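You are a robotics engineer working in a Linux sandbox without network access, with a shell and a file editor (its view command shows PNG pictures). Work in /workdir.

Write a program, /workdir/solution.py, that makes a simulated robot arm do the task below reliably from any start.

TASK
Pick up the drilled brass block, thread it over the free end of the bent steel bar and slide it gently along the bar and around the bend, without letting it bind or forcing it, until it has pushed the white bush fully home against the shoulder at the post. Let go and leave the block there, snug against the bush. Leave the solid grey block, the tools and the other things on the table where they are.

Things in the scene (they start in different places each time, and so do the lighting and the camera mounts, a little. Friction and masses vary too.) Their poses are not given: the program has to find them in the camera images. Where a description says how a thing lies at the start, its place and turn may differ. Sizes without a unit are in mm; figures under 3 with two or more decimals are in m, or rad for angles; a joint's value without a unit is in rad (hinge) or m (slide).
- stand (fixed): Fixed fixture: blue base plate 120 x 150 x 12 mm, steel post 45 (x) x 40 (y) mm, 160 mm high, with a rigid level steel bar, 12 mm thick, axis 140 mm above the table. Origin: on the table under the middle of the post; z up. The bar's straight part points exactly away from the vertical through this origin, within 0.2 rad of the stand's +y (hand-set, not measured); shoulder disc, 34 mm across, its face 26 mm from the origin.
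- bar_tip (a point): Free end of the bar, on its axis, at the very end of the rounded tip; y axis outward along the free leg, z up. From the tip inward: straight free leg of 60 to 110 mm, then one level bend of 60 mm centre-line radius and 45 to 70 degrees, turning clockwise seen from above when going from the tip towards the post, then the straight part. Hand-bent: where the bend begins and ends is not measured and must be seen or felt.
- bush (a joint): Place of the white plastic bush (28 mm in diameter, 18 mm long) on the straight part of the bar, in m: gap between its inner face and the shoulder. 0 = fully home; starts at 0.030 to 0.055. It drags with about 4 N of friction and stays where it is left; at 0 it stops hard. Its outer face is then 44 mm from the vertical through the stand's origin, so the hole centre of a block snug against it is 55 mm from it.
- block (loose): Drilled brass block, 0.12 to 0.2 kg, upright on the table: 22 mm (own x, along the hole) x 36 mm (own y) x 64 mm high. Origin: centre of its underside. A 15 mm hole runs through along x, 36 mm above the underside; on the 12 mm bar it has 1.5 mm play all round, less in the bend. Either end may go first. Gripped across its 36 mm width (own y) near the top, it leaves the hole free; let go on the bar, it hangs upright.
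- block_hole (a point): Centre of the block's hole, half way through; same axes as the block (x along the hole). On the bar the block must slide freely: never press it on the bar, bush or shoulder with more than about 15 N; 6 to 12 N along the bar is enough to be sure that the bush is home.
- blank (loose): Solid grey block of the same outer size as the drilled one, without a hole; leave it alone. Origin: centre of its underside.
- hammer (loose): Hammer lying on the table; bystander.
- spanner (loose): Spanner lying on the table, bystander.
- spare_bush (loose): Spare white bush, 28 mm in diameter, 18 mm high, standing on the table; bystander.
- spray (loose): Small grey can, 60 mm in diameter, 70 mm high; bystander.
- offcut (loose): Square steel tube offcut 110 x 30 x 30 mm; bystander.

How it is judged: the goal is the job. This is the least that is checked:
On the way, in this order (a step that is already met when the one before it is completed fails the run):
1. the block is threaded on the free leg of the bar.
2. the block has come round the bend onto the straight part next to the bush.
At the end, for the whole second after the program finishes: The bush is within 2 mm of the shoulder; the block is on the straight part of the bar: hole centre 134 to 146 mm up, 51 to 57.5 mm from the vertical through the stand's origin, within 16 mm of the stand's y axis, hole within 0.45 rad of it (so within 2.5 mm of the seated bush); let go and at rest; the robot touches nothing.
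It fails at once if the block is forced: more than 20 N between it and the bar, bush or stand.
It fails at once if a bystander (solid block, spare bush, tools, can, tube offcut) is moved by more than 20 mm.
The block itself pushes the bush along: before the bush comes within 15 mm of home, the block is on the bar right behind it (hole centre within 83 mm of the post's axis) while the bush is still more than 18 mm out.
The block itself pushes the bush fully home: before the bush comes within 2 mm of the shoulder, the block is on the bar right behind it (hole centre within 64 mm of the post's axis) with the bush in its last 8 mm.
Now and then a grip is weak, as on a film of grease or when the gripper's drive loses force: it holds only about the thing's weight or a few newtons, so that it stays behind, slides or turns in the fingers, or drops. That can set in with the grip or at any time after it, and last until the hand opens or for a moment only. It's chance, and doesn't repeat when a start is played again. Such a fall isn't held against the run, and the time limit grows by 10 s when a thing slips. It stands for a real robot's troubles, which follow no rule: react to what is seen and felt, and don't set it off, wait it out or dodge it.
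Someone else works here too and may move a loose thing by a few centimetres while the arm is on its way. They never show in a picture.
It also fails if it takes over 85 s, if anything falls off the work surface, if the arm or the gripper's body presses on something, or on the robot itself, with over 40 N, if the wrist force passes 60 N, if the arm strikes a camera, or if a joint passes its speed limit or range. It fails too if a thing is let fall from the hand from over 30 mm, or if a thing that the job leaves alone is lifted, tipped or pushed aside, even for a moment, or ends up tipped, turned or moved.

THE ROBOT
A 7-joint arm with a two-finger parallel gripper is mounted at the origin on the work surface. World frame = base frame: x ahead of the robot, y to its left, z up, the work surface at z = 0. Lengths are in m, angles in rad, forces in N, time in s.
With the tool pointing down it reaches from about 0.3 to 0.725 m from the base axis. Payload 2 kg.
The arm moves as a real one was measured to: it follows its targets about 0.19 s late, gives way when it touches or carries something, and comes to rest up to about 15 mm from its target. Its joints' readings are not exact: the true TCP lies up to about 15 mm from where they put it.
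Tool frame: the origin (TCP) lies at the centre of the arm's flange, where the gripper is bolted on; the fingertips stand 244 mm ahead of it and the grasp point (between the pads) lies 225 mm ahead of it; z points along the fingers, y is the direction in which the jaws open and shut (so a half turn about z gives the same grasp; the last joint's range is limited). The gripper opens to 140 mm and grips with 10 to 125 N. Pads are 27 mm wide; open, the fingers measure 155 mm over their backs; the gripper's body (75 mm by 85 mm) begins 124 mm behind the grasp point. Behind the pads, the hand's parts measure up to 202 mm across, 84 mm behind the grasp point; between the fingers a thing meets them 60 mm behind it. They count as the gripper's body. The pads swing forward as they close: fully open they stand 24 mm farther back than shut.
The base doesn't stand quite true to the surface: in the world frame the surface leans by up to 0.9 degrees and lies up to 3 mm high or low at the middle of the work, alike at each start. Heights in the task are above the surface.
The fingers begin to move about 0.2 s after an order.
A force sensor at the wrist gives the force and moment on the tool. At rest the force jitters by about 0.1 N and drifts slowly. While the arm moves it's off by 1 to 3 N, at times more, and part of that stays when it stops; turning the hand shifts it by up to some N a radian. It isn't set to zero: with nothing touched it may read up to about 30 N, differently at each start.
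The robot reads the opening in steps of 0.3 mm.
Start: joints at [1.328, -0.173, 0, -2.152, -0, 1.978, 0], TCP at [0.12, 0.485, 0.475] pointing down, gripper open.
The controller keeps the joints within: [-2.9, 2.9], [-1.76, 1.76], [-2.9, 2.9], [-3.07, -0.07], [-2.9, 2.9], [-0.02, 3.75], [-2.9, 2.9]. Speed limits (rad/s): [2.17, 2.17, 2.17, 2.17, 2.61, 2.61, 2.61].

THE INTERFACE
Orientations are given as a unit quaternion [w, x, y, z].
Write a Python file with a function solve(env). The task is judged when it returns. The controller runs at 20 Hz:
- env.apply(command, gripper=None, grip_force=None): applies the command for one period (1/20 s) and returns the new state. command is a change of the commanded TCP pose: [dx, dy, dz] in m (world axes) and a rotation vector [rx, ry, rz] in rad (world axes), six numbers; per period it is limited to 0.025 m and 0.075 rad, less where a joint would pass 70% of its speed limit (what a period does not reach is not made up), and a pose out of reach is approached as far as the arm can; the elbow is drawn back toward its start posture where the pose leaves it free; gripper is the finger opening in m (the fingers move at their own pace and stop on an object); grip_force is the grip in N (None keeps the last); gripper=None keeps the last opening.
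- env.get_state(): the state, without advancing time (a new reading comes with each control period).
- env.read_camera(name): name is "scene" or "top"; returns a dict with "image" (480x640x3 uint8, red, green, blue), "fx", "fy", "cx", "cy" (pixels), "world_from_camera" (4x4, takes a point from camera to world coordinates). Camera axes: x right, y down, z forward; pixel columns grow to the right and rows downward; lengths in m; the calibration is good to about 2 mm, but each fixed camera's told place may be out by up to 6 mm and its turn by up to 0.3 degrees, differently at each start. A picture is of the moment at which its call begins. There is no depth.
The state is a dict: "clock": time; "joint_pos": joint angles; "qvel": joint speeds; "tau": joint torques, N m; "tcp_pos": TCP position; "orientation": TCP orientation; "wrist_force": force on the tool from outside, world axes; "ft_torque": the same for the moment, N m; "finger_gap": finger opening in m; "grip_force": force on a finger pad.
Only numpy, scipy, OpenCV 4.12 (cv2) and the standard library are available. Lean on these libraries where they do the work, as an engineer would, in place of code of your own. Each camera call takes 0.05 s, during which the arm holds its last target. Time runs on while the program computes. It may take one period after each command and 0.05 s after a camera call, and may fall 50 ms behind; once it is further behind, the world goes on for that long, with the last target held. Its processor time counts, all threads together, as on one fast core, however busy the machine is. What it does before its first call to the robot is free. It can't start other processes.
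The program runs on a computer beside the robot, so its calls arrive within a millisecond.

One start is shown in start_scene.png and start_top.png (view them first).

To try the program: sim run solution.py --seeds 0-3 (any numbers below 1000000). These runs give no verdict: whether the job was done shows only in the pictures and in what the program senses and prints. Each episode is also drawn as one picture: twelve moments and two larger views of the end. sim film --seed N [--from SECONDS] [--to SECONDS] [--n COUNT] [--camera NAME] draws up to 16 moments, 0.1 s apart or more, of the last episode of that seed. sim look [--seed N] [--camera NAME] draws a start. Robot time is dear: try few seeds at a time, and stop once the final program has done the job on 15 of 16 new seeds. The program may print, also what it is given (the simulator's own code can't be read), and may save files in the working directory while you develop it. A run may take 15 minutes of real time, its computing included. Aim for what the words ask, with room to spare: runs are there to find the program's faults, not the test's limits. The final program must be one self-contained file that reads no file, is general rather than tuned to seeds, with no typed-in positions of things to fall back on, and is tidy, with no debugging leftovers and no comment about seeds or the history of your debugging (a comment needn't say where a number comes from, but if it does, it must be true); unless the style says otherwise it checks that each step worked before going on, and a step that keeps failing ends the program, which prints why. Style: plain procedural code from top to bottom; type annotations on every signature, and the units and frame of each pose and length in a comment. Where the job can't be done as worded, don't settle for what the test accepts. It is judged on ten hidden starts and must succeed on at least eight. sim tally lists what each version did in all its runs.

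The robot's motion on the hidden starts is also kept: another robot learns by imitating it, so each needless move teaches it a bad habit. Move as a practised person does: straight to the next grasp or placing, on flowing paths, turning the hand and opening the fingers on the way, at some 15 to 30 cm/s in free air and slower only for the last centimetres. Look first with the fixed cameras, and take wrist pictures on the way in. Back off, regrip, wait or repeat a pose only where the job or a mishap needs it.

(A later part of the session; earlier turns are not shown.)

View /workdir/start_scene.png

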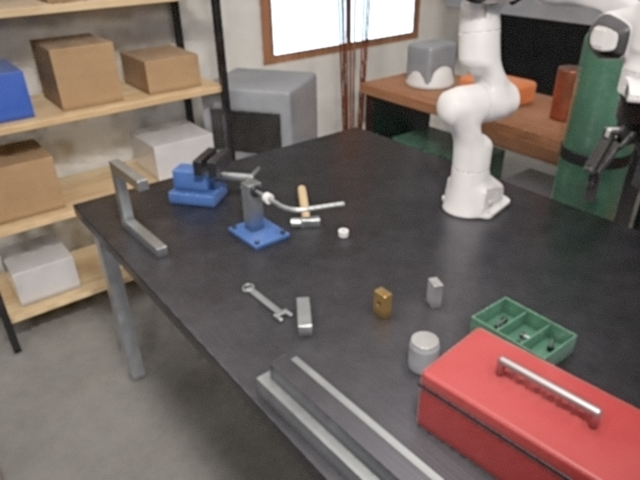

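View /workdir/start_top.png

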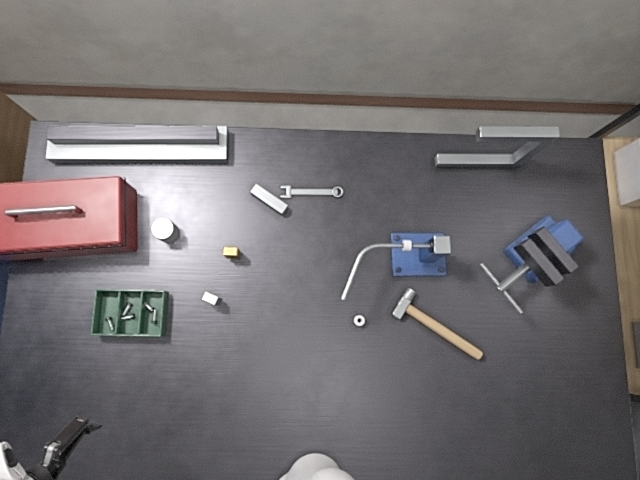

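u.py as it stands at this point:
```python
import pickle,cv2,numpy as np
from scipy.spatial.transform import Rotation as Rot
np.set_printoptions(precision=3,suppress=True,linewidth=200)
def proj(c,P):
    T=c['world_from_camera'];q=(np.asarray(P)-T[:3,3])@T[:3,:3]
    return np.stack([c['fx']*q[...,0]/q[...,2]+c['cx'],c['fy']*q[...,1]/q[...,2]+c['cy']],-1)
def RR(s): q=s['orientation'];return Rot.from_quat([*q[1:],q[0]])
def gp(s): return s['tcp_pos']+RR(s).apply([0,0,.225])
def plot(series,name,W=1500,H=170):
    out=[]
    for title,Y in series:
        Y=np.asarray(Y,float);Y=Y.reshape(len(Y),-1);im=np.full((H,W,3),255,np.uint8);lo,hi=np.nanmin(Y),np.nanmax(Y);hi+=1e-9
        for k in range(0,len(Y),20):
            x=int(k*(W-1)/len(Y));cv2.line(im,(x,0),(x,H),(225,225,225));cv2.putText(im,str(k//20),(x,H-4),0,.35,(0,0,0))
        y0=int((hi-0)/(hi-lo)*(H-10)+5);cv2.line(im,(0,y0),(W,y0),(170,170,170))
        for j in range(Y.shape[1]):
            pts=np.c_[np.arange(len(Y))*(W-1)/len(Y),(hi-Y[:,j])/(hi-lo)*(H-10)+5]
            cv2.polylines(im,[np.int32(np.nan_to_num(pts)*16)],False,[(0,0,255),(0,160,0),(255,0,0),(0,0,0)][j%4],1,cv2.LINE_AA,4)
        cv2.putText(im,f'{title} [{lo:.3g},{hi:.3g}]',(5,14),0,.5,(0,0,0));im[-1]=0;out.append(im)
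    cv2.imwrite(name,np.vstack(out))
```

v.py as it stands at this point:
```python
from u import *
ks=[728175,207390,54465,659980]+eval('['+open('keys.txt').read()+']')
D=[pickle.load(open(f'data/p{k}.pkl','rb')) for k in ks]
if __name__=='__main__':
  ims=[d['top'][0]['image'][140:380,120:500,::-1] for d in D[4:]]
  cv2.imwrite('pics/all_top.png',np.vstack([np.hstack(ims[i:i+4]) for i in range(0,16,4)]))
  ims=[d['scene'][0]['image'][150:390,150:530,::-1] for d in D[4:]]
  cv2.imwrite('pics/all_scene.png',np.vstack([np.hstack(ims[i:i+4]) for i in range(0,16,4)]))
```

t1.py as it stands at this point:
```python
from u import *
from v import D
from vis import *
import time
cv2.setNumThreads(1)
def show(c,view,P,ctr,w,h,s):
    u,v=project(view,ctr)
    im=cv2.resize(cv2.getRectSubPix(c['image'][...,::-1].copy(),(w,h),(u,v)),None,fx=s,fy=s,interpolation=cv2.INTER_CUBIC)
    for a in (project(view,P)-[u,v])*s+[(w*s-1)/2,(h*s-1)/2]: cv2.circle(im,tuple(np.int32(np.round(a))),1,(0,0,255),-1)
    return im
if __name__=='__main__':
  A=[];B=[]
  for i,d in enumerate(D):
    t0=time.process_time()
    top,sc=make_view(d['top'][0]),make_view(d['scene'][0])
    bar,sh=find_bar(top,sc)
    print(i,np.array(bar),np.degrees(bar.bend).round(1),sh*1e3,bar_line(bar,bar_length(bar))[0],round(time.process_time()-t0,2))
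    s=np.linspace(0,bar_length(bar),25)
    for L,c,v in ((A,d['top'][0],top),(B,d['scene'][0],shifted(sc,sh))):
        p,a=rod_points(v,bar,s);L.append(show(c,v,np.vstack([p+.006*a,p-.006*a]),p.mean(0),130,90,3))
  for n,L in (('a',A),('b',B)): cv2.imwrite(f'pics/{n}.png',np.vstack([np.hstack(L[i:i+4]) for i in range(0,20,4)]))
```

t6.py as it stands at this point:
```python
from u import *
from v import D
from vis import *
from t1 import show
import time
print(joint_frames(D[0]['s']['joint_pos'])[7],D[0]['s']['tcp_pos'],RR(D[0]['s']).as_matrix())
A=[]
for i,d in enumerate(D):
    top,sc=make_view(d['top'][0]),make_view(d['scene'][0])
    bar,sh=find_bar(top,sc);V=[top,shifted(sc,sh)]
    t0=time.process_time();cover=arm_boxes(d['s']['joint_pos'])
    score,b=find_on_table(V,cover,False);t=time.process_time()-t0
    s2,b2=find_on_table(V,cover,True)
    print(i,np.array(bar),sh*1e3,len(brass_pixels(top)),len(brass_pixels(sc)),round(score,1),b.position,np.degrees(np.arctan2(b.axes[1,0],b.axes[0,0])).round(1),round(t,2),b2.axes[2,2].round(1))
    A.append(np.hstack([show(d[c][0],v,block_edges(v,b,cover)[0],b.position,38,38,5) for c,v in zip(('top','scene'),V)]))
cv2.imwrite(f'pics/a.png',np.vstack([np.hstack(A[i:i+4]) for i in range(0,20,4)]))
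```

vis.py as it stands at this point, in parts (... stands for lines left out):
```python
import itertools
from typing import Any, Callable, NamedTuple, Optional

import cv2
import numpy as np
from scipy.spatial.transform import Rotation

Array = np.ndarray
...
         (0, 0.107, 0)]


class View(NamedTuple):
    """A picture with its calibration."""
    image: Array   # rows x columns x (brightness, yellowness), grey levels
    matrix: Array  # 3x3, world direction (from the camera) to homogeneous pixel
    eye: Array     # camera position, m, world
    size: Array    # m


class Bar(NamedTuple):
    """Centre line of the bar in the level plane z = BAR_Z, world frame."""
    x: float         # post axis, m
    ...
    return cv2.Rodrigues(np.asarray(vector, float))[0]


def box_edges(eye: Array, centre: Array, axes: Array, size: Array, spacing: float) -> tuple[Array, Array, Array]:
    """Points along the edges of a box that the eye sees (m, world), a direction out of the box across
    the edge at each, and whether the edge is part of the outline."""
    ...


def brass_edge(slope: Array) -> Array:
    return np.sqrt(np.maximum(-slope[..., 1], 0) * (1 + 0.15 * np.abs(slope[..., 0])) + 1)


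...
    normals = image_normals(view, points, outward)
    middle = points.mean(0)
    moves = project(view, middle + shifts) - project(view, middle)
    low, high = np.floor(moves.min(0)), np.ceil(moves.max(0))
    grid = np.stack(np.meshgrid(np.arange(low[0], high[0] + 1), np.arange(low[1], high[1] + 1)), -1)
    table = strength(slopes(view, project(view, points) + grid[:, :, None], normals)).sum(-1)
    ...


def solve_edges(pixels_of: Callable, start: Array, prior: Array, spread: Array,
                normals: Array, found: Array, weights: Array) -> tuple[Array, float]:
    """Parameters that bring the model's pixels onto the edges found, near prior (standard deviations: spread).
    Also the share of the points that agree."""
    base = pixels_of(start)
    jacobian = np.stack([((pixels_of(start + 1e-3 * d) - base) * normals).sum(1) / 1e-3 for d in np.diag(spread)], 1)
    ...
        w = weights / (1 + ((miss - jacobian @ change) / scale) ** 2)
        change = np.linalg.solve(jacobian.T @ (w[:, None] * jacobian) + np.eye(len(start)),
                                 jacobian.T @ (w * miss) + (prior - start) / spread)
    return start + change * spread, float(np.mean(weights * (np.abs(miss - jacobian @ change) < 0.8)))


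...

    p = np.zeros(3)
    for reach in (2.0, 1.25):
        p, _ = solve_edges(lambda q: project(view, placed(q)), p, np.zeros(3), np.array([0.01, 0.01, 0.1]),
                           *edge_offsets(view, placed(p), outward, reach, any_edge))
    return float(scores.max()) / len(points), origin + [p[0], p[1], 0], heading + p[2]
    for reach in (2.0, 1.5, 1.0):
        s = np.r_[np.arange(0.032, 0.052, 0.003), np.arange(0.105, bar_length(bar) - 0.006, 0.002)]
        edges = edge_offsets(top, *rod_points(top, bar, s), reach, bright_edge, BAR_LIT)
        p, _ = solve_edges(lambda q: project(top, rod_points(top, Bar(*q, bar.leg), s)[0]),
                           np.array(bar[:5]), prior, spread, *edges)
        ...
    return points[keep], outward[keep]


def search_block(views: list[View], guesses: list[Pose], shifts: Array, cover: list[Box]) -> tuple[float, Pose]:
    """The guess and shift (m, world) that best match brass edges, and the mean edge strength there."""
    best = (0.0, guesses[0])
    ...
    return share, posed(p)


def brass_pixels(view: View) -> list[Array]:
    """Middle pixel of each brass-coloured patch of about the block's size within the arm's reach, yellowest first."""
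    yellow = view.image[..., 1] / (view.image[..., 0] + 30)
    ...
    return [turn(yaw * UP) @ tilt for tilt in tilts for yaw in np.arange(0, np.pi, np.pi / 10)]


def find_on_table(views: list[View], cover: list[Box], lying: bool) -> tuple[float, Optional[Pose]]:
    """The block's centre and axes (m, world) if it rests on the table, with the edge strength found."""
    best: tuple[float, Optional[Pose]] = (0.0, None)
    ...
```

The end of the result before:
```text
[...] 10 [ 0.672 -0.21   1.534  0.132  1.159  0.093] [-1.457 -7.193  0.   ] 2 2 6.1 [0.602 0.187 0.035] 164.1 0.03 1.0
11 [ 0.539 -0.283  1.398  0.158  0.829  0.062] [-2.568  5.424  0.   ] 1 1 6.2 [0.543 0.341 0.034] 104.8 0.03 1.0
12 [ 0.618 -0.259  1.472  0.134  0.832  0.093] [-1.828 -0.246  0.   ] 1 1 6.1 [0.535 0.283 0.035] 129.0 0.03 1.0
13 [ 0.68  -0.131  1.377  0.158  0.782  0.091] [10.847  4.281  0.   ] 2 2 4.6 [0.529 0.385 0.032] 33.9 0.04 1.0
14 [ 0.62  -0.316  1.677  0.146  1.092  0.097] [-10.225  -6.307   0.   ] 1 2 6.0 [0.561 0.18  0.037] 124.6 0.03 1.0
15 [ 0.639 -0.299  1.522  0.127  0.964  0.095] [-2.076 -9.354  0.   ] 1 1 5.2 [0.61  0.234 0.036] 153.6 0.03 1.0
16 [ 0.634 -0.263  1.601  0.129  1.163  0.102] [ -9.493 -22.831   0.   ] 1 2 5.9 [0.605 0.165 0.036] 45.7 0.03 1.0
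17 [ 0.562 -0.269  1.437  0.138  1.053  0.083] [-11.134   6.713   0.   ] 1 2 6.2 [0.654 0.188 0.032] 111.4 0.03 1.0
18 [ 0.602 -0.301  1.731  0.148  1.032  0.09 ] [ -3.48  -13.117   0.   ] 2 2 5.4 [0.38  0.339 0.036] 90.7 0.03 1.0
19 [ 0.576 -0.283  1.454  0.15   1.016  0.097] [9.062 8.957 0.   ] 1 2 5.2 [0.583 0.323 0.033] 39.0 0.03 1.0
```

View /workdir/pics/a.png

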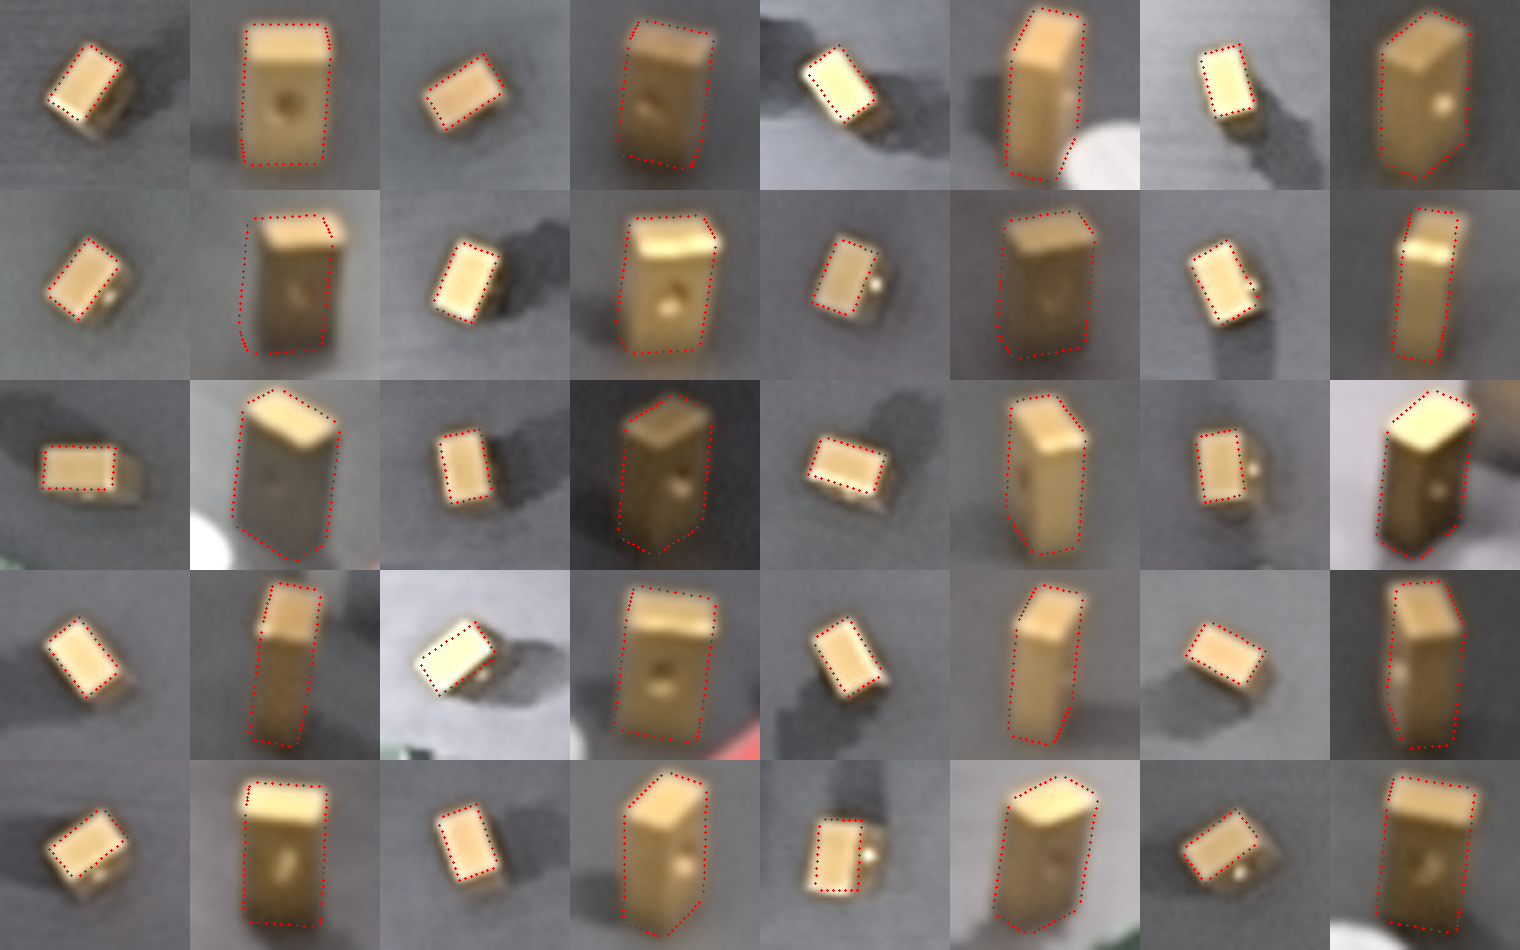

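```bash
cd /workdir; python3 - <<'E'
s=open('vis.py').read()
s=s.replace("    return np.sqrt(np.maximum(-slope[..., 1], 0) * (1 + 0.15 * np.abs(slope[..., 0])) + 1)",
'''    """Edge strength of a thing that is yellower than what is behind it, or at least of another brightness."""
    contrast = np.abs(slope[..., 0])
    return np.sqrt(np.maximum(-slope[..., 1], 0) * (1 + 0.1 * contrast) + 0.4 * contrast + 1)''')
s=s.replace("class Bar(",'''class Sighting(NamedTuple):
    """The block as seen in a pair of pictures."""
    strength: float  # mean edge strength along its outline
    block: Pose      # its centre and axes, world
    slack: Array     # how far beside that the scene camera sees it, m, world


class Bar(''')
i=s.index("def search_block");j=s.index("def brass_pixels")
s=s[:i]+'''def search_block(views: list[View], guesses: list[Pose], reach: Array, slack: float, cover: list[Box]) -> Sighting:
    """The guess, shifted by up to reach (m, world), that best matches the brass edges.
    The scene camera may disagree sideways by about slack (m)."""
    shifts = grid_shifts(reach, 0.002)
    sideways = unit(np.cross(UP, guesses[0].position - views[1].eye))
    errors = np.linspace(-2, 2, 5)[:, None] * slack * sideways
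    trials = [shifts[None], shifts + errors[:, None]]
    best = Sighting(0.0, guesses[0], np.zeros(3))
    for guess in guesses:
        total, count = np.zeros((len(errors), len(shifts))), 10
        for view, trial in zip(views, trials):
            points, outward = block_edges(view, guess, cover)
            if len(points) > 3:
                total += edge_scores(view, points, outward, trial, brass_edge)
                count += len(points)
        total *= np.array([[0.94], [0.985], [1], [0.985], [0.94]]) / count
        if total.max() > best.strength:
            i, j = np.unravel_index(total.argmax(), total.shape)
            best = Sighting(total.max(), Pose(guess.position + shifts[j], guess.axes), errors[i])
    return best


def fit_block(views: list[View], rough: Sighting, axes: Array, spread: Array, slack: float,
              cover: list[Box]) -> Sighting:
    """Refine a sighting. The block's axes are expected to be axes; spread says how sure the position is along the
    world's axes (m) and the turn about the block's own (rad)."""
    sideways = unit(np.cross(UP, rough.block.position - views[1].eye))

    def posed(p: Array) -> Pose:
        return Pose(rough.block.position + p[:3], axes @ turn(p[3:6]))

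    def pixels_of(p: Array) -> Array:
        pose = posed(p)
        return np.vstack([project(view, pose.position + points @ pose.axes.T + i * p[6] * sideways)
                          for i, (view, points) in enumerate(zip(views, local))])

    p = np.r_[np.zeros(3), turn_vector(axes.T @ rough.block.axes), rough.slack @ sideways]
    for reach in (2.0, 1.25, 1.0):
        pose, local, found = posed(p), [], []
        for i, view in enumerate(views):
            points, outward = block_edges(view, pose, cover)
            local.append((points - pose.position) @ pose.axes)
            if len(points):
                found.append(edge_offsets(view, points + i * p[6] * sideways, outward, reach, brass_edge))
        if found:
            p = solve_edges(pixels_of, p, np.zeros(7), np.r_[spread, slack], *map(np.concatenate, zip(*found)))
    return Sighting(rough.strength, posed(p), p[6] * sideways)


'''+s[j:]
i=s.index("def find_on_table")
s=s[:i]+'''def find_on_table(views: list[View], cover: list[Box], lying: bool) -> Optional[Sighting]:
    """The block, if it is seen resting on the table."""
    for view in views:
        for pixel in brass_pixels(view)[:2]:
            guesses = [Pose(unproject(view, pixel[None], np.abs(axes[2]) @ BLOCK / 2 + 0.002)[0], axes)
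                       for axes in resting_axes(lying)]
            rough = search_block(views, guesses, np.array([0.0161, 0.0161, 0.0041]), 0.003, cover)
            if rough.strength > BRASS_SEEN:
                spread = np.r_[0.01, 0.01, 0.002, 0.003 + 0.3 * np.abs(rough.block.axes[2])]
                return fit_block(views, rough, rough.block.axes, spread, 0.003, cover)
    return None
'''
s=s.replace("weights: Array) -> tuple[Array, float]:","weights: Array) -> Array:").replace('''(standard deviations: spread).
    Also the share of the points that agree."""''','''(standard deviations: spread)."""''')
s=s.replace(", float(np.mean(weights * (np.abs(miss - jacobian @ change) < 0.8)))","").replace("p, _ = solve_edges","p = solve_edges")
s=s.replace("    low, high = np.floor(moves.min(0)), np.ceil(moves.max(0))","    low, high = np.floor(moves.reshape(-1, 2).min(0)), np.ceil(moves.reshape(-1, 2).max(0))")
s=s.replace("def box_edges",'''def turn_vector(matrix: Array) -> Array:
    """Rotation vector (rad) of a rotation matrix."""
    return Rotation.from_matrix(matrix).as_rotvec()


def box_edges''')
s=s.replace("from scipy.spatial","from scipy.interpolate import BSpline\nfrom scipy.spatial").replace("from typing","from dataclasses import dataclass, field\nfrom typing")
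s=s.replace("\n\nclass View",'''FLANGE_TO_GRASP = 0.225  # m along the tool's z; tool poses here are of the grasp point
LAG = 0.24               # s from sending a target until the arm is there
JOINT_LOW = np.array([-2.9, -1.76, -2.9, -3.07, -2.9, -0.02, -2.9])  # rad
JOINT_HIGH = np.array([2.9, 1.76, 2.9, -0.07, 2.9, 3.75, 2.9])

GRIP = 40.0        # N
JAW_ROOM = 0.026   # m of opening beyond the block's width
STANDOFF = 0.028   # m from the bar's tip to the hole centre when lining up
SEAT_FORCE = 9.0   # N along the bar that shows the bush is home


class Mishap(Exception):
    """A step did not work; the job goes on from a fresh look."""


class View''',1)
open('vis.py','w').write(s)
E
cat > mot.py <<'E'


class Grasp(NamedTuple):
    """A way to hold the block. The hole frame lies at the hole's centre, x the way the block will travel along
    the bar, z the side that will be up."""
    hole: Pose    # the hole frame in the tool frame, m
    block: Pose   # the block's centre and axes in the hole frame, m
    width: float  # between the pads, m


@dataclass
class Rig:
    """The robot, its cameras and what has been learnt about them. The arm frame is the world as the joint readings
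    give it; 'world' is the world as the top camera sees it."""
    env: Any
    state: dict
    target: Pose  # tool pose wanted, m, arm frame
    sent: list[tuple[float, Pose]]  # time (s) and tool pose (m, arm frame) of the recent commands
    trim: Array = field(default_factory=lambda: np.zeros(6))         # command less target, m and rad
    offset: Array = field(default_factory=lambda: np.zeros(3))       # world less arm frame near the hand, m
    scene_shift: Array = field(default_factory=lambda: np.zeros(3))  # correction of the scene camera's place, m
    free: list[dict] = field(default_factory=list)                   # states in which nothing was touched
    width: float = 0.0                                               # of the held block, m; 0 with an empty hand


def compose(a: Pose, b: Pose) -> Pose:
    return Pose(a.position + a.axes @ b.position, a.axes @ b.axes)


def inverse(a: Pose) -> Pose:
    return Pose(-a.axes.T @ a.position, a.axes.T)


def read_pose(state: dict) -> Pose:
    """The tool pose (m, arm frame) in a state."""
    axes = Rotation.from_quat(np.roll(state["orientation"], -1)).as_matrix()
    return Pose(state["tcp_pos"] + FLANGE_TO_GRASP * axes[:, 2], axes)


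def tool_pose(rig: Rig) -> Pose:
    """Where the tool is, m, world."""
    position, axes = read_pose(rig.state)
    return Pose(position + rig.offset, axes)


def command(rig: Rig, goal: Pose, gripper: Optional[float] = None, firmness: Any = 1.0) -> None:
    """One control period towards a tool pose (m, world). The arm's shortfall against the commands it should have
    reached by now is added as a trim, at a rate set by firmness (0 to 1, or six such), so that contact isn't fought."""
    now, clock = read_pose(rig.state), rig.state["clock"]
    shortfalls = np.array([np.r_[pose.position - now.position, turn_vector(pose.axes @ now.axes.T)]
                           for _, pose in rig.sent])
    shortfall = np.array([np.interp(clock - LAG, [t for t, _ in rig.sent], column) for column in shortfalls.T])
    rig.trim += 0.3 * firmness * (shortfall - rig.trim)
    rig.target = Pose(goal.position - rig.offset, goal.axes)
    last = rig.sent[-1][1]
    twist = turn_vector(turn(rig.trim[3:]) @ goal.axes @ last.axes.T)
    twist *= min(1.0, 0.074 / (np.linalg.norm(twist) + 1e-9))
    axes = turn(twist) @ last.axes
    swing = FLANGE_TO_GRASP * (axes[:, 2] - last.axes[:, 2])
    step = rig.target.position + rig.trim[:3] - last.position - swing
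    step *= min(1.0, 0.0245 / (np.linalg.norm(step) + 1e-9))
    rig.sent = rig.sent[-7:] + [(clock, Pose(last.position + step + swing, axes))]
    rig.state = rig.env.apply(np.r_[step, twist], gripper, GRIP)
    if rig.width and abs(rig.state["finger_gap"] - rig.width) > 0.005:
        raise Mishap("the block slipped out of the fingers")


def wanted_pose(rig: Rig) -> Pose:
    """The tool pose last asked for, m, world."""
    return Pose(rig.target.position + rig.offset, rig.target.axes)


def jaw_heading(axes: Array) -> float:
    """Heading (rad) of the level direction square to the jaws; it stays inside a half turn as the last joint does."""
    return float(np.arctan2(axes[0, 1], -axes[1, 1]))


def blend_axes(start: Array, end: Array, share: float) -> Array:
    """Tool axes part of the way from start to end, turning about the vertical the way the last joint can."""
    swing = jaw_heading(end) - jaw_heading(start)
    return turn(share * swing * UP) @ start @ turn(share * turn_vector((turn(swing * UP) @ start).T @ end))


def ease(x: Any) -> Any:
    x = np.clip(x, 0, 1)
    return x * x * (3 - 2 * x)


def glide(rig: Rig, via: list[Array], goal: Pose, speed: float, gripper: Optional[float] = None,
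          turn_after: float = 0.0, bump: float = 15.0) -> bool:
    """Move on a smooth curve, drawn towards the via points (m, world), to a tool pose at up to speed (m/s), turning
    once turn_after metres have been covered. Stops and returns False if the force jumps by bump (N)."""
    start = wanted_pose(rig)
    corners = np.array([start.position, *via, goal.position])
    degree = min(2, len(corners) - 1)
    knots = np.r_[np.zeros(degree), np.linspace(0, 1, len(corners) - degree + 1), np.ones(degree)]
    curve = BSpline(knots, corners, degree)(np.linspace(0, 1, 100))
    covered = np.r_[0, np.cumsum(np.linalg.norm(np.diff(curve, axis=0), axis=1) + 1e-9)]
    angle = max(abs(jaw_heading(goal.axes) - jaw_heading(start.axes)),
                np.linalg.norm(turn_vector(goal.axes @ start.axes.T)))
    turning = 1 - min(turn_after / covered[-1], 0.6)
    duration = max(1.4 * covered[-1] / speed, 1.4 * angle / turning / 1.25, np.sqrt(7 * covered[-1]), 0.2)
    phases = np.linspace(0, 1, 101)
    progress = np.cumsum(ease(phases / 0.3) * ease((1 - phases) / 0.3))
    begin = np.interp(min(turn_after, 0.6 * covered[-1]), progress / progress[-1] * covered[-1], phases)
    rig.state = rig.env.get_state()
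    clock, usual, phase = rig.state["clock"], rig.state["wrist_force"], 0.0
    while phase < 1:
        phase = (rig.state["clock"] + 0.05 - clock) / duration
        along, turned = np.interp([phase, (phase - begin) / (1 - begin)], phases, progress / progress[-1])
        position = np.array([np.interp(along * covered[-1], covered, column) for column in curve.T])
        command(rig, Pose(position, blend_axes(start.axes, goal.axes, turned)), gripper)
        if np.linalg.norm(rig.state["wrist_force"] - usual) > bump:
            command(rig, tool_pose(rig), firmness=0.0)
            return False
        usual = usual + 0.1 * (rig.state["wrist_force"] - usual)
        rig.free.append({**rig.state, "laden": rig.width > 0})
    return True


def travel(rig: Rig, via: list[Array], goal: Pose, speed: float, gripper: Optional[float] = None,
           turn_after: float = 0.0) -> None:
    """A glide through free air."""
    if not glide(rig, via, goal, speed, gripper, turn_after):
        raise Mishap("the hand bumped into something")


def settle(rig: Rig, tolerance: float, limit: float) -> None:
    """Let the arm catch up with its target to within tolerance (m), for at most limit seconds."""
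    for _ in range(round(limit * 20)):
        if np.linalg.norm(read_pose(rig.state).position - rig.target.position) < tolerance:
            return
        command(rig, wanted_pose(rig))


def look(rig: Rig) -> tuple[list[View], Pose]:
    """Top and scene pictures, and the tool pose (m, world) in the top one. The scene camera is shifted by the
    tool's motion between the two, so that it shows the hand at that pose too."""
    rig.state = rig.env.get_state()
    tool = tool_pose(rig)
    top = rig.env.read_camera("top")
    rig.state = rig.env.get_state()
    moved = tool_pose(rig).position - tool.position
    scene = rig.env.read_camera("scene")
    rig.state = rig.env.get_state()
    return [make_view(top), shifted(make_view(scene), rig.scene_shift - moved)], tool


def robot_boxes(rig: Rig, tool: Pose) -> list[Box]:
    """The parts of the robot that may hide the block; the fingers are padded, as their place is not exact."""
    fingers = [box._replace(size=box.size + [0.006, 0, 0.006]) for box in finger_boxes(tool, rig.state["finger_gap"])]
    return fingers[:2] + fingers[4:6] + arm_boxes(rig.state["joint_pos"])


def joints_after(q: Array, start: Pose, end: Pose) -> tuple[Array, float]:
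    """Joint angles after moving the tool from start to end (m, world), and how badly (rad) that strains the arm."""
    for share in np.minimum(np.arange(1, 12) / 8, 1):
        frames = joint_frames(q)
        axes = blend_axes(start.axes, end.axes, share)
        flange = start.position + share * (end.position - start.position) - FLANGE_TO_GRASP * axes[:, 2]
        miss = np.r_[flange - frames[7, :3, 3], turn_vector(axes @ frames[7, :3, :3].T)]
        spins = frames[:7, :3, 2]
        jacobian = np.hstack([np.cross(spins, frames[7, :3, 3] - frames[:7, :3, 3]), spins]).T
        q = q + jacobian.T @ np.linalg.solve(jacobian @ jacobian.T + 1e-3 * np.eye(6), miss)
    overrun = np.maximum(np.maximum(JOINT_LOW + 0.08 - q, q - JOINT_HIGH + 0.08), 0)
    return q, float(overrun.sum() + 5 * np.linalg.norm(miss))


def hole_on_bar(bar: Bar, s: float) -> Pose:
    """The hole frame (m, world) of a block that is s metres along the bar from the post's axis."""
    position, heading = bar_line(bar, s)
    return Pose(position, turn((heading + np.pi) * UP))


def place_on_bar(bar: Bar, point: Array) -> tuple[float, float]:
    """How far (m) along the bar, or its line beyond the tip, a world point is, and how far (m) from it."""
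    s = np.arange(0, bar_length(bar) + 0.06, 0.00025)
    distances = np.linalg.norm(bar_line(bar, s)[0] - point, axis=1)
    return float(s[distances.argmin()]), float(distances.min())


def hole_frame(block: Pose, grasp: Grasp) -> Pose:
    return compose(block, inverse(grasp.block))


def grasp_pose(block: Pose, grasp: Grasp) -> Pose:
    """Tool pose (m, world) that holds the block with this grasp."""
    return compose(hole_frame(block, grasp), inverse(grasp.hole))


def tip_depth(tool_axes: Array) -> float:
    """How far (m) the pads' lowest corner is below the grasp point."""
    return float(0.019 * abs(tool_axes[2, 2]) + 0.0135 * abs(tool_axes[2, 0]))


def possible_grasps(block: Pose) -> list[Grasp]:
    """Grasps with level jaws that leave the hole free. The hand leans back from the way of travel, so that the
    top camera sees the block and the hand stays clear of the post."""
    grasps, floor = [], block.position[2] - np.abs(block.axes[2]) @ BLOCK / 2
    for end, quarter, lean in itertools.product((0, np.pi), range(4), (0.52, 0.70)):
        frame = turn(end * UP) @ turn([quarter * np.pi / 2, 0, 0])  # the hole frame's axes in the block's
        leaning = turn([0, -lean, 0]) @ turn([np.pi, 0, 0])         # the tool's axes in the hole frame
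        axes = block.axes @ frame @ leaning
        if abs(axes[2, 1]) < 0.6 and axes[2, 2] < -0.6 and (lean < 0.6 or abs(block.axes[2, 0]) > 0.7):
            _, width, height = np.abs(frame.T) @ BLOCK
            centre = frame.T @ [0, 0, -HOLE_ABOVE_CENTRE]
            point = centre + [-0.002, 0, height / 2 - 0.015]
            up = (block.axes @ frame)[2]
            clearance = block.position[2] + up @ (point - centre) - tip_depth(axes) - floor
            point = point + up * max(0.005 - clearance, 0)
            grasps.append(Grasp(inverse(Pose(point, leaning)), Pose(centre, frame.T), float(width)))
    return grasps


def choose_grasp(rig: Rig, block: Pose, bar: Bar, eye: Array) -> Grasp:
    """The grasp that needs least turning, is within reach, keeps the block upright on the bar and the hand off
    the bar, and shows the fingers to the camera at eye (m, world)."""
    now, rod = tool_pose(rig), bar_line(bar, np.arange(0, bar_length(bar), 0.005))[0]

    def cost(grasp: Grasp) -> float:
        pick = grasp_pose(block, grasp)
        lined_up = compose(hole_on_bar(bar, bar_length(bar) + STANDOFF), inverse(grasp.hole))
        q, strain = joints_after(rig.state["joint_pos"], now, pick)
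        strain += joints_after(q, pick, lined_up)[1]
        turning = np.abs(np.diff([jaw_heading(pose.axes) for pose in (now, pick, lined_up)])).sum()
        pads = pick.position + np.outer([-0.03, 0, 0.03], pick.axes[:, 1])
        hand = np.abs((rod - pick.position) @ pick.axes - [0, 0, -0.2])
        near_bar = (hand < [0.06, 0.09, 0.2]).all(1).any()
        return (turning + 15 * strain + 1.2 * hidden(eye, pads, arm_boxes(q)).mean() + 10 * near_bar
                + 3 * (1 - grasp.block.axes[2, 2]))

    return min(possible_grasps(block), key=cost)


def close_on(rig: Rig, width: float) -> None:
    """Close the fingers on a thing of this width (m), slowly at the end so as not to knock it."""
    start = rig.state["finger_gap"]
    for i in range(1, 25):
        opening = start - 0.006 * i
        command(rig, wanted_pose(rig), opening if opening > width - 0.006 else 0.0, firmness=0.0)
        if rig.state["grip_force"] > 0.8 * GRIP:
            break
    if abs(rig.state["finger_gap"] - width) > 0.004:
        raise Mishap("the fingers did not close on the block")
    rig.width = width


def open_hand(rig: Rig, opening: float) -> None:
    """Open the fingers to opening (m) where they are."""
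    rig.width = 0.0
    for _ in range(16):
        command(rig, wanted_pose(rig), opening, firmness=0.0)
        if rig.state["finger_gap"] > opening - 0.008:
            return
    raise Mishap("the fingers did not open")


def pick_up(rig: Rig, block: Pose, bar: Bar, empty: list[View], lying: bool) -> Grasp:
    """Go to the block on the table, look at it and at the fingers once more on the way down, and grip it."""
    grasp = choose_grasp(rig, block, bar, empty[0].eye)
    opening = grasp.width + JAW_ROOM
    for _ in range(4):
        pick = grasp_pose(block, grasp)
        hover = Pose(np.r_[pick.position[:2], 0.125], pick.axes)
        far = np.linalg.norm(hover.position - wanted_pose(rig).position) > 0.1
        travel(rig, far * [hover.position + 0.08 * UP], hover, 0.3, opening)
        views, tool = look(rig)
        rig.offset = rig.offset + locate_fingers(views, empty, tool, rig.state, 0.009)
        seen = find_on_table(views, robot_boxes(rig, tool_pose(rig)), lying)
        if seen is None:
            raise Mishap("the block is no longer in sight")
        moved = np.linalg.norm(seen.block.position - block.position)
        alike = [seen.block.axes @ turn(np.pi * axis) for axis in np.vstack([np.zeros(3), np.eye(3)])]
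        block = Pose(seen.block.position, max(alike, key=lambda axes: np.trace(axes.T @ block.axes)))
        print('hover', rig.offset*1e3, block.position, seen.strength, moved)
        if moved < 0.012:
            break
    else:
        raise Mishap("the block does not stay put")
    pick = grasp_pose(block, grasp)
    above = np.r_[pick.position[:2], hover.position[2]]
    if not glide(rig, [above - 0.012 * UP, above - 0.03 * UP], pick, 0.12, bump=7.0):
        raise Mishap("the fingers landed on something")
    settle(rig, 0.003, 0.5)
    close_on(rig, grasp.width)
    hole = compose(inverse(tool_pose(rig)), hole_frame(block, grasp))
    return grasp._replace(hole=Pose(hole.position * [1, 0, 1] + grasp.hole.position * [0, 1, 0], grasp.hole.axes))


def see_held(rig: Rig, grasp: Grasp, reach: float) -> tuple[Sighting, Pose]:
    """The held block as the cameras see it, within reach (m) of where it should be, and the tool pose (m, world)."""
    views, tool = look(rig)
    expected = compose(compose(tool, grasp.hole), grasp.block)
    cover = robot_boxes(rig, tool)
    jaws = tool.axes[:, 1]
    guesses = [Pose(expected.position, turn(pitch * jaws) @ expected.axes) for pitch in (0, -0.2, 0.2, -0.45, 0.45)]
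    rough = search_block(views, guesses, np.full(3, reach), 0.0015, cover)
    pitch = turn_vector(rough.block.axes @ expected.axes.T) @ jaws
    loose = (0.03 + abs(pitch)) * np.abs(jaws @ expected.axes)
    return fit_block(views, rough, expected.axes, np.r_[np.full(3, 0.005), np.maximum(loose, 0.02)], 0.0015, cover), tool


def carry_to_tip(rig: Rig, grasp: Grasp, bar: Bar) -> Grasp:
    """Lift the block over the things on the table, bring it in front of the bar's tip and measure it there."""
    start, lined_up = wanted_pose(rig), hole_on_bar(bar, bar_length(bar) + STANDOFF)
    goal = compose(lined_up, inverse(grasp.hole))
    via = [start.position + 0.04 * UP, np.r_[start.position[:2], goal.position[2] + 0.012],
           goal.position - 0.055 * lined_up.axes[:, 0] + 0.005 * UP]
    travel(rig, via, goal, 0.25, turn_after=0.06)
    settle(rig, 0.003, 0.4)
    seen, tool = see_held(rig, grasp, 0.0161)
    if seen.strength < BRASS_SEEN:
        raise Mishap("the block is not seen in the fingers")
    hole = hole_frame(seen.block, grasp)
    change = hole.position - compose(tool, grasp.hole).position
    print('held', seen.strength, change*1e3, np.degrees(turn_vector(compose(tool, grasp.hole).axes.T@hole.axes)), seen.slack*1e3)
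    rig.offset = rig.offset + change
    return grasp._replace(hole=Pose(grasp.hole.position, tool.axes.T @ hole.axes))


def make_feeler(rig: Rig) -> Callable[[dict], tuple[Array, float]]:
    """A function that gives a state's contact force (N, world) and moment about the tool's z (N m). It is zeroed on
    the latest free states, and leaves out what the sensor's zero did as the hand turned in free air."""
    axes = np.array([read_pose(state).axes for state in rig.free])
    forces = np.array([state["wrist_force"] for state in rig.free])
    moments = np.einsum("ni,ni->n", axes[:, :, 2], [state["ft_torque"] for state in rig.free])
    weight = np.array([state["laden"] for state in rig.free])[:, None, None] * UP[:, None]
    terms = np.concatenate([axes, np.broadcast_to(np.eye(3), axes.shape), weight], axis=2).reshape(-1, 7)
    carried = np.linalg.solve(terms.T @ terms + np.diag([1, 1, 1, 0, 0, 0, 1e-3]), terms.T @ forces.ravel())[:3]
    terms = np.c_[axes[:, :, 2], np.ones(len(axes))]
    fixed = np.linalg.solve(terms.T @ terms + np.diag([0.05, 0.05, 0.05, 0]), terms.T @ moments)[:3]
    force_zero = (forces - axes @ carried)[-6:].mean(0)
    moment_zero = (moments - axes[:, :, 2] @ fixed)[-6:].mean()

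    def feel(state: dict) -> tuple[Array, float]:
        now = read_pose(state).axes
        return state["wrist_force"] - now @ carried - force_zero, now[:, 2] @ (state["ft_torque"] - fixed) - moment_zero

    return feel


def beyond(value: Any, band: float) -> Any:
    """What is left of a value, or a vector, outside a dead band."""
    return value * max(0.0, 1 - band / (np.linalg.norm(value) + 1e-9))


def slide(rig: Rig, grasp: Grasp, bar: Bar, feel: Callable, end: float, limit: float, speed: Callable) -> float:
    """Push the block along the bar until its hole is end metres from the post's axis, or limit (N) no longer moves it.
    speed gives m/s for a place on the bar. The hand yields to sideways forces and to twisting, so the block doesn't
    bind; what it yields shows where the bar really is, and goes into rig.offset. Returns the place reached, m."""
    s = place_on_bar(bar, compose(wanted_pose(rig), grasp.hole).position)[0]
    force, moment, yaw, pace, recent = np.zeros(3), 0.0, 0.0, 0.0, []
    while True:
        reached = place_on_bar(bar, compose(tool_pose(rig), grasp.hole).position)[0]
        ahead = hole_on_bar(bar, reached).axes[:, 0]
        new_force, new_moment = feel(rig.state)
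        force, moment = force + 0.6 * (new_force - force), moment + 0.6 * (new_moment - moment)
        push = -force @ ahead
        side = force + push * ahead
        recent = recent[-9:] + [(reached, push)]
        stalled = len(recent) == 10 and recent[0][0] - reached < 0.0006 and np.mean(recent, 0)[1] > limit - 1
        DBG.append((rig.state['clock'], s, reached, push, side @ np.cross(UP, ahead), side[2], moment, yaw, *rig.offset, rig.state['grip_force']))
        if reached < end or stalled:
            return reached
        rig.offset = rig.offset - 0.05 * 0.0015 * beyond(side, 0.8)
        yaw = np.clip(yaw - 0.05 * 0.4 * beyond(moment, 0.025), -0.2, 0.2)
        ease_off = np.clip(1.5 - np.linalg.norm(side) / 6 - abs(moment) / 0.2, 0, 1)
        pace = min(pace + 0.008, speed(reached) * ease_off, 0.004 * (limit - push))
        s -= 0.05 * pace
        axes = turn(yaw * UP) @ hole_on_bar(bar, reached - (LAG + 0.03) * max(pace, 0)).axes
        firmness = np.repeat([max(0.0, 1 - np.linalg.norm(force) / 3), max(0.0, 1 - abs(moment) / 0.08)], 3)
        command(rig, compose(Pose(hole_on_bar(bar, s).position, axes), inverse(grasp.hole)), firmness=firmness)


def thread(rig: Rig, grasp: Grasp, bar: Bar) -> Callable:
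    """Slip the hole over the bar's tip, which centres it. Returns the feeler, zeroed in front of the tip."""
    tip = bar_length(bar)
    travel(rig, [], compose(hole_on_bar(bar, tip + 0.017), inverse(grasp.hole)), 0.05)
    settle(rig, 0.001, 0.6)
    feel = make_feeler(rig)
    reached = slide(rig, grasp, bar, feel, tip - 0.004, 6.0, lambda s: 0.018)
    print('thread', rig.state['clock'], (reached - tip)*1e3)
    if reached > tip - 0.004:
        raise Mishap("the hole does not find the tip")
    return feel


def push_home(rig: Rig, grasp: Grasp, bar: Bar, feel: Callable) -> None:
    """Slide the block round the bend and push the bush against the shoulder."""
    def speed(s: float) -> float:
        places = [SEATED + 0.006, SEATED + 0.025, bar.straight + BEND_RADIUS * bar.bend + 0.005]
        return float(np.interp(s, places + [places[-1] + 0.02], [0.010, 0.035, 0.035, 0.05]))

    reached = slide(rig, grasp, bar, feel, SEATED - 0.008, SEAT_FORCE, speed)
    print('home', rig.state['clock'], reached*1e3)
    if reached < SEATED - 0.008:
        raise Mishap("the block stayed behind in the fingers")
    if reached > SEATED + 0.007:
        raise Mishap("the block is stuck on the bar")


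def let_go(rig: Rig, grasp: Grasp, bar: Bar, feel: Callable) -> None:
    """Ease off the push, open the fingers and draw the hand back and up."""
    outward = level(bar.heading)
    for _ in range(8):
        push = feel(rig.state)[0] @ outward
        if push < 4:
            break
        pose = wanted_pose(rig)
        command(rig, Pose(pose.position + 0.0005 * outward, pose.axes), firmness=0.0)
    open_hand(rig, grasp.width + JAW_ROOM)
    pose = tool_pose(rig)
    travel(rig, [], Pose(pose.position - 0.09 * pose.axes[:, 2], pose.axes), 0.2)


DBG = []


def solve(env: Any) -> None:
    cv2.setNumThreads(1)
    state = env.get_state()
    rig = Rig(env, state, read_pose(state), [(state["clock"], read_pose(state))])
    empty, _ = look(rig)
    bar, bar_shift = find_bar(*empty)
    empty[1] = shifted(empty[1], bar_shift)
    seen = find_on_table(empty, arm_boxes(state["joint_pos"]), False)
    rig.scene_shift = bar_shift - seen.slack
    rig.offset = 0.35 * bar_shift
    print(bar, seen.block.position, rig.offset*1e3)
    grasp = pick_up(rig, seen.block, bar, empty, False)
    rig.scene_shift = bar_shift
    grasp = carry_to_tip(rig, grasp, bar)
    feel = thread(rig, grasp, bar)
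    push_home(rig, grasp, bar, feel)
    let_go(rig, grasp, bar, feel)
    look(rig)
E
cat > rec.py <<'E'


import pickle, time, traceback
np.set_printoptions(precision=3, suppress=True)
_solve = solve
class _Env:
    def __init__(s, env): s.env=env; s.log=[]; s.pics=[]
    def get_state(s): return s.env.get_state()
    def apply(s,c,g=None,f=None):
        st=s.env.apply(c,g,f); s.log.append((np.array(c),g,st)); return st
    def read_camera(s,n):
        st=s.env.get_state(); c=s.env.read_camera(n); s.pics.append((n,st,c)); return c
_look=look
_looks=[]
def look(rig):
    r=_look(rig); _looks.append((rig.offset.copy(),rig.scene_shift.copy(),rig.width,r[1].position,r[1].axes)); return r
def solve(env):
    e=_Env(env); key=int(abs(env.get_state()['wrist_force'][0])*1e5); print('key',key)
    try: _solve(e)
    except Exception: print(traceback.format_exc()[-500:])
    gf=np.array([l[2]['grip_force'] for l in e.log]);t=np.array([l[2]['clock'] for l in e.log]);gap=np.array([l[2]['finger_gap'] for l in e.log])
    w=(gf<30)&(gap<.0375)
    print('weak at',t[w][[0,-1]] if w.any() else None,gf[w].min() if w.any() else '',w.sum(), 'gaps',[(round(t[i],1),round(d,2)) for i,d in enumerate(np.diff(t)) if d>.08])
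    pickle.dump((e.log,e.pics,globals().get('DBG',[]),_looks),open(f'data/r{key}.pkl','wb'))
E
cat > mk.sh <<'E'
cat vis.py mot.py > full.py; cat full.py rec.py > dev.py
E
sh mk.sh; cat > t6.py <<'E'
from u import *
from v import D
from full import *
from t1 import show
import time
A=[]
for i,d in enumerate(D):
    top,sc=make_view(d['top'][0]),make_view(d['scene'][0])
    bar,sh=find_bar(top,sc);V=[top,shifted(sc,sh)]
    t0=time.process_time();cover=arm_boxes(d['s']['joint_pos'])
    S=find_on_table(V,cover,False);t=time.process_time()-t0;b=S.block
    st=d['s'];rig=Rig(None,st,read_pose(st),[]);t0=time.process_time()
    g=choose_grasp(rig,b,bar,top.eye);t2=time.process_time()-t0
    pk=grasp_pose(b,g);q,sn=joints_after(st['joint_pos'],read_pose(st),pk)
    q2,sn2=joints_after(q,pk,compose(hole_on_bar(bar,bar_length(bar)+STANDOFF),inverse(g.hole)))
    print(i,round(S.strength,1),b.position,S.slack*1e3,round(t,2),round(t2,2),pk.position[2].round(3),np.degrees(jaw_heading(pk.axes)).round(),q.round(1),round(sn,2),q2.round(1),round(sn2,2))
E
python3 t6.py
```

```text
0 6.2 [0.634 0.227 0.035] [ 0.105 -0.092  0.   ] 0.04 0.01 0.052 57.0 [ 0.9  0.5 -0.7 -2.1  1.3  2.5 -1.7] 0.0 [ 2.2  0.9 -1.9 -2.8  1.2  2.6 -0.2] 0.01
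1 4.8 [0.437 0.223 0.036] [ 1.699 -1.922  0.   ] 0.04 0.01 0.053 31.0 [ 0.7 -0.  -0.3 -2.9 -0.3  3.4  0.1] 0.0 [ 0.1  0.2  0.4 -2.1  2.3  3.9 -1.5] 0.25
2 6.3 [0.643 0.303 0.038] [ 1.556 -1.537  0.   ] 0.04 0.01 0.055 -58.0 [ 0.8  0.7 -0.3 -1.5 -0.4  2.1  1.9] 0.0 [ 0.8 -0.3 -0.4 -2.6 -0.9  2.3  1.8] 0.0
3 5.8 [0.688 0.198 0.035] [ 1.902 -1.537  0.   ] 0.04 0.01 0.052 -74.0 [ 0.7  0.8 -0.3 -1.4 -0.4  2.   1.9] 0.0 [ 0.6  0.2 -0.3 -2.1 -0.6  2.4  1.6] 0.0
4 5.1 [0.468 0.263 0.036] [-3.918  4.355 -0.   ] 0.04 0.01 0.053 57.0 [ 2.2 -0.3 -1.7 -2.7  0.8  3.2 -1.4] 0.01 [ 1.9  0.9 -1.7 -2.6  0.9  2.6  0.3] 0.0
5 6.3 [0.456 0.228 0.036] [-1.508  1.671 -0.   ] 0.04 0.01 0.053 63.0 [ 1.9 -0.4 -1.6 -2.7  0.5  3.1 -1.3] 0.0 [ 1.7  1.2 -1.5 -1.9  0.8  2.1  0.9] 0.0
6 4.5 [0.548 0.229 0.032] [-1.015  0.991 -0.   ] 0.04 0.01 0.049 70.0 [ 1.3  0.5 -1.1 -2.3  1.4  2.3 -2. ] 0.0 [ 1.3 -0.1 -0.6 -2.4  2.3  3.8 -1.4] 0.17
7 6.2 [0.39  0.225 0.036] [ 0.476 -0.573  0.   ] 0.04 0.01 0.053 -54.0 [ 0.5  0.1  0.3 -2.5 -0.7  2.3  2.3] 0.0 [ 0.3  0.   0.1 -2.3 -0.8  2.5  1.5] 0.0
8 5.3 [0.529 0.366 0.032] [-0.116  0.146 -0.   ] 0.04 0.01 0.049 0.0 [ 1.   0.3 -0.3 -2.3 -0.9  2.9  1.5] 0.0 [ 0.7 -0.7 -0.6 -2.9 -1.2  2.4  1.4] 0.0
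9 4.9 [0.563 0.215 0.036] [ 1.252 -1.204  0.   ] 0.04 0.01 0.053 99.0 [ 1.   0.6 -1.  -2.   1.2  1.9 -2.3] 0.0 [ 2.6  0.9 -2.1 -3.   1.   2.7 -0.1] 0.0
10 5.9 [0.602 0.187 0.035] [ 0.156 -0.135  0.   ] 0.04 0.01 0.052 -15.0 [ 0.6  0.3 -0.3 -2.3 -1.   2.9  1.6] 0.0 [ 0.5 -0.2 -0.4 -2.6 -0.9  2.7  1.3] 0.0
11 6.1 [0.542 0.341 0.034] [ 0.344 -0.378  0.   ] 0.03 0.01 0.051 -76.0 [ 0.9  0.7 -0.1 -1.5 -0.4  1.9  2.3] 0.0 [ 0.6 -0.2 -0.4 -2.6 -0.9  2.4  1.8] 0.0
12 5.8 [0.535 0.283 0.035] [ 0.448 -0.477  0.   ] 0.03 0.01 0.052 -52.0 [ 0.8  0.4 -0.1 -2.  -0.7  2.3  2.1] 0.0 [ 0.5 -0.1 -0.3 -2.5 -0.8  2.5  1.7] 0.0
13 4.8 [0.53  0.387 0.034] [ 0.734 -0.948  0.   ] 0.04 0.01 0.051 33.0 [ 0.8  0.3 -0.1 -2.4  0.3  3.2 -0.2] 0.0 [ 1.6  0.9 -1.4 -1.9  0.5  2.2  1.1] 0.0
14 5.9 [0.561 0.18  0.038] [ 0.474 -0.442  0.   ] 0.04 0.01 0.055 -55.0 [ 0.6  0.3 -0.  -2.1 -0.7  2.3  2.1] 0.0 [ 0.2 -0.6 -0.5 -2.9 -1.   2.8  1. ] 0.0
15 5.3 [0.609 0.235 0.037] [ 2.437 -2.313  0.   ] 0.04 0.01 0.054 -27.0 [ 0.7  0.4 -0.2 -2.1 -0.8  2.7  1.7] 0.0 [ 0.5 -0.3 -0.5 -2.6 -1.   2.6  1.4] 0.0
16 6.1 [0.604 0.166 0.036] [ 2.192 -1.939  0.   ] 0.04 0.01 0.053 44.0 [ 1.2  0.4 -1.  -2.3  1.5  2.6 -1.7] 0.0 [ 2.4  0.7 -2.1 -2.9  0.9  2.8 -0.2] 0.13
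17 5.9 [0.654 0.188 0.032] [ 0.72  -0.586  0.   ] 0.04 0.01 0.049 -69.0 [ 0.7  0.6 -0.2 -1.6 -0.5  2.2  2. ] 0.0 [ 0.5 -0.4 -0.4 -2.8 -1.   2.5  1.6] 0.0
18 5.7 [0.38  0.341 0.036] [ 1.974 -2.808  0.   ] 0.04 0.01 0.053 88.0 [ 1.9  0.1 -1.3 -2.6  1.2  2.6 -2. ] 0.02 [-0.6 -0.7  0.8 -3.   0.8  2.8 -0.2] 0.0
19 5.2 [0.583 0.323 0.033] [-0.487  0.541 -0.   ] 0.04 0.01 0.05 38.0 [ 0.7  0.4 -0.1 -2.2  1.1  3.1 -1.1] 0.0 [ 2.2  0.9 -1.9 -2.8  0.9  2.6  0.3] 0.0
```

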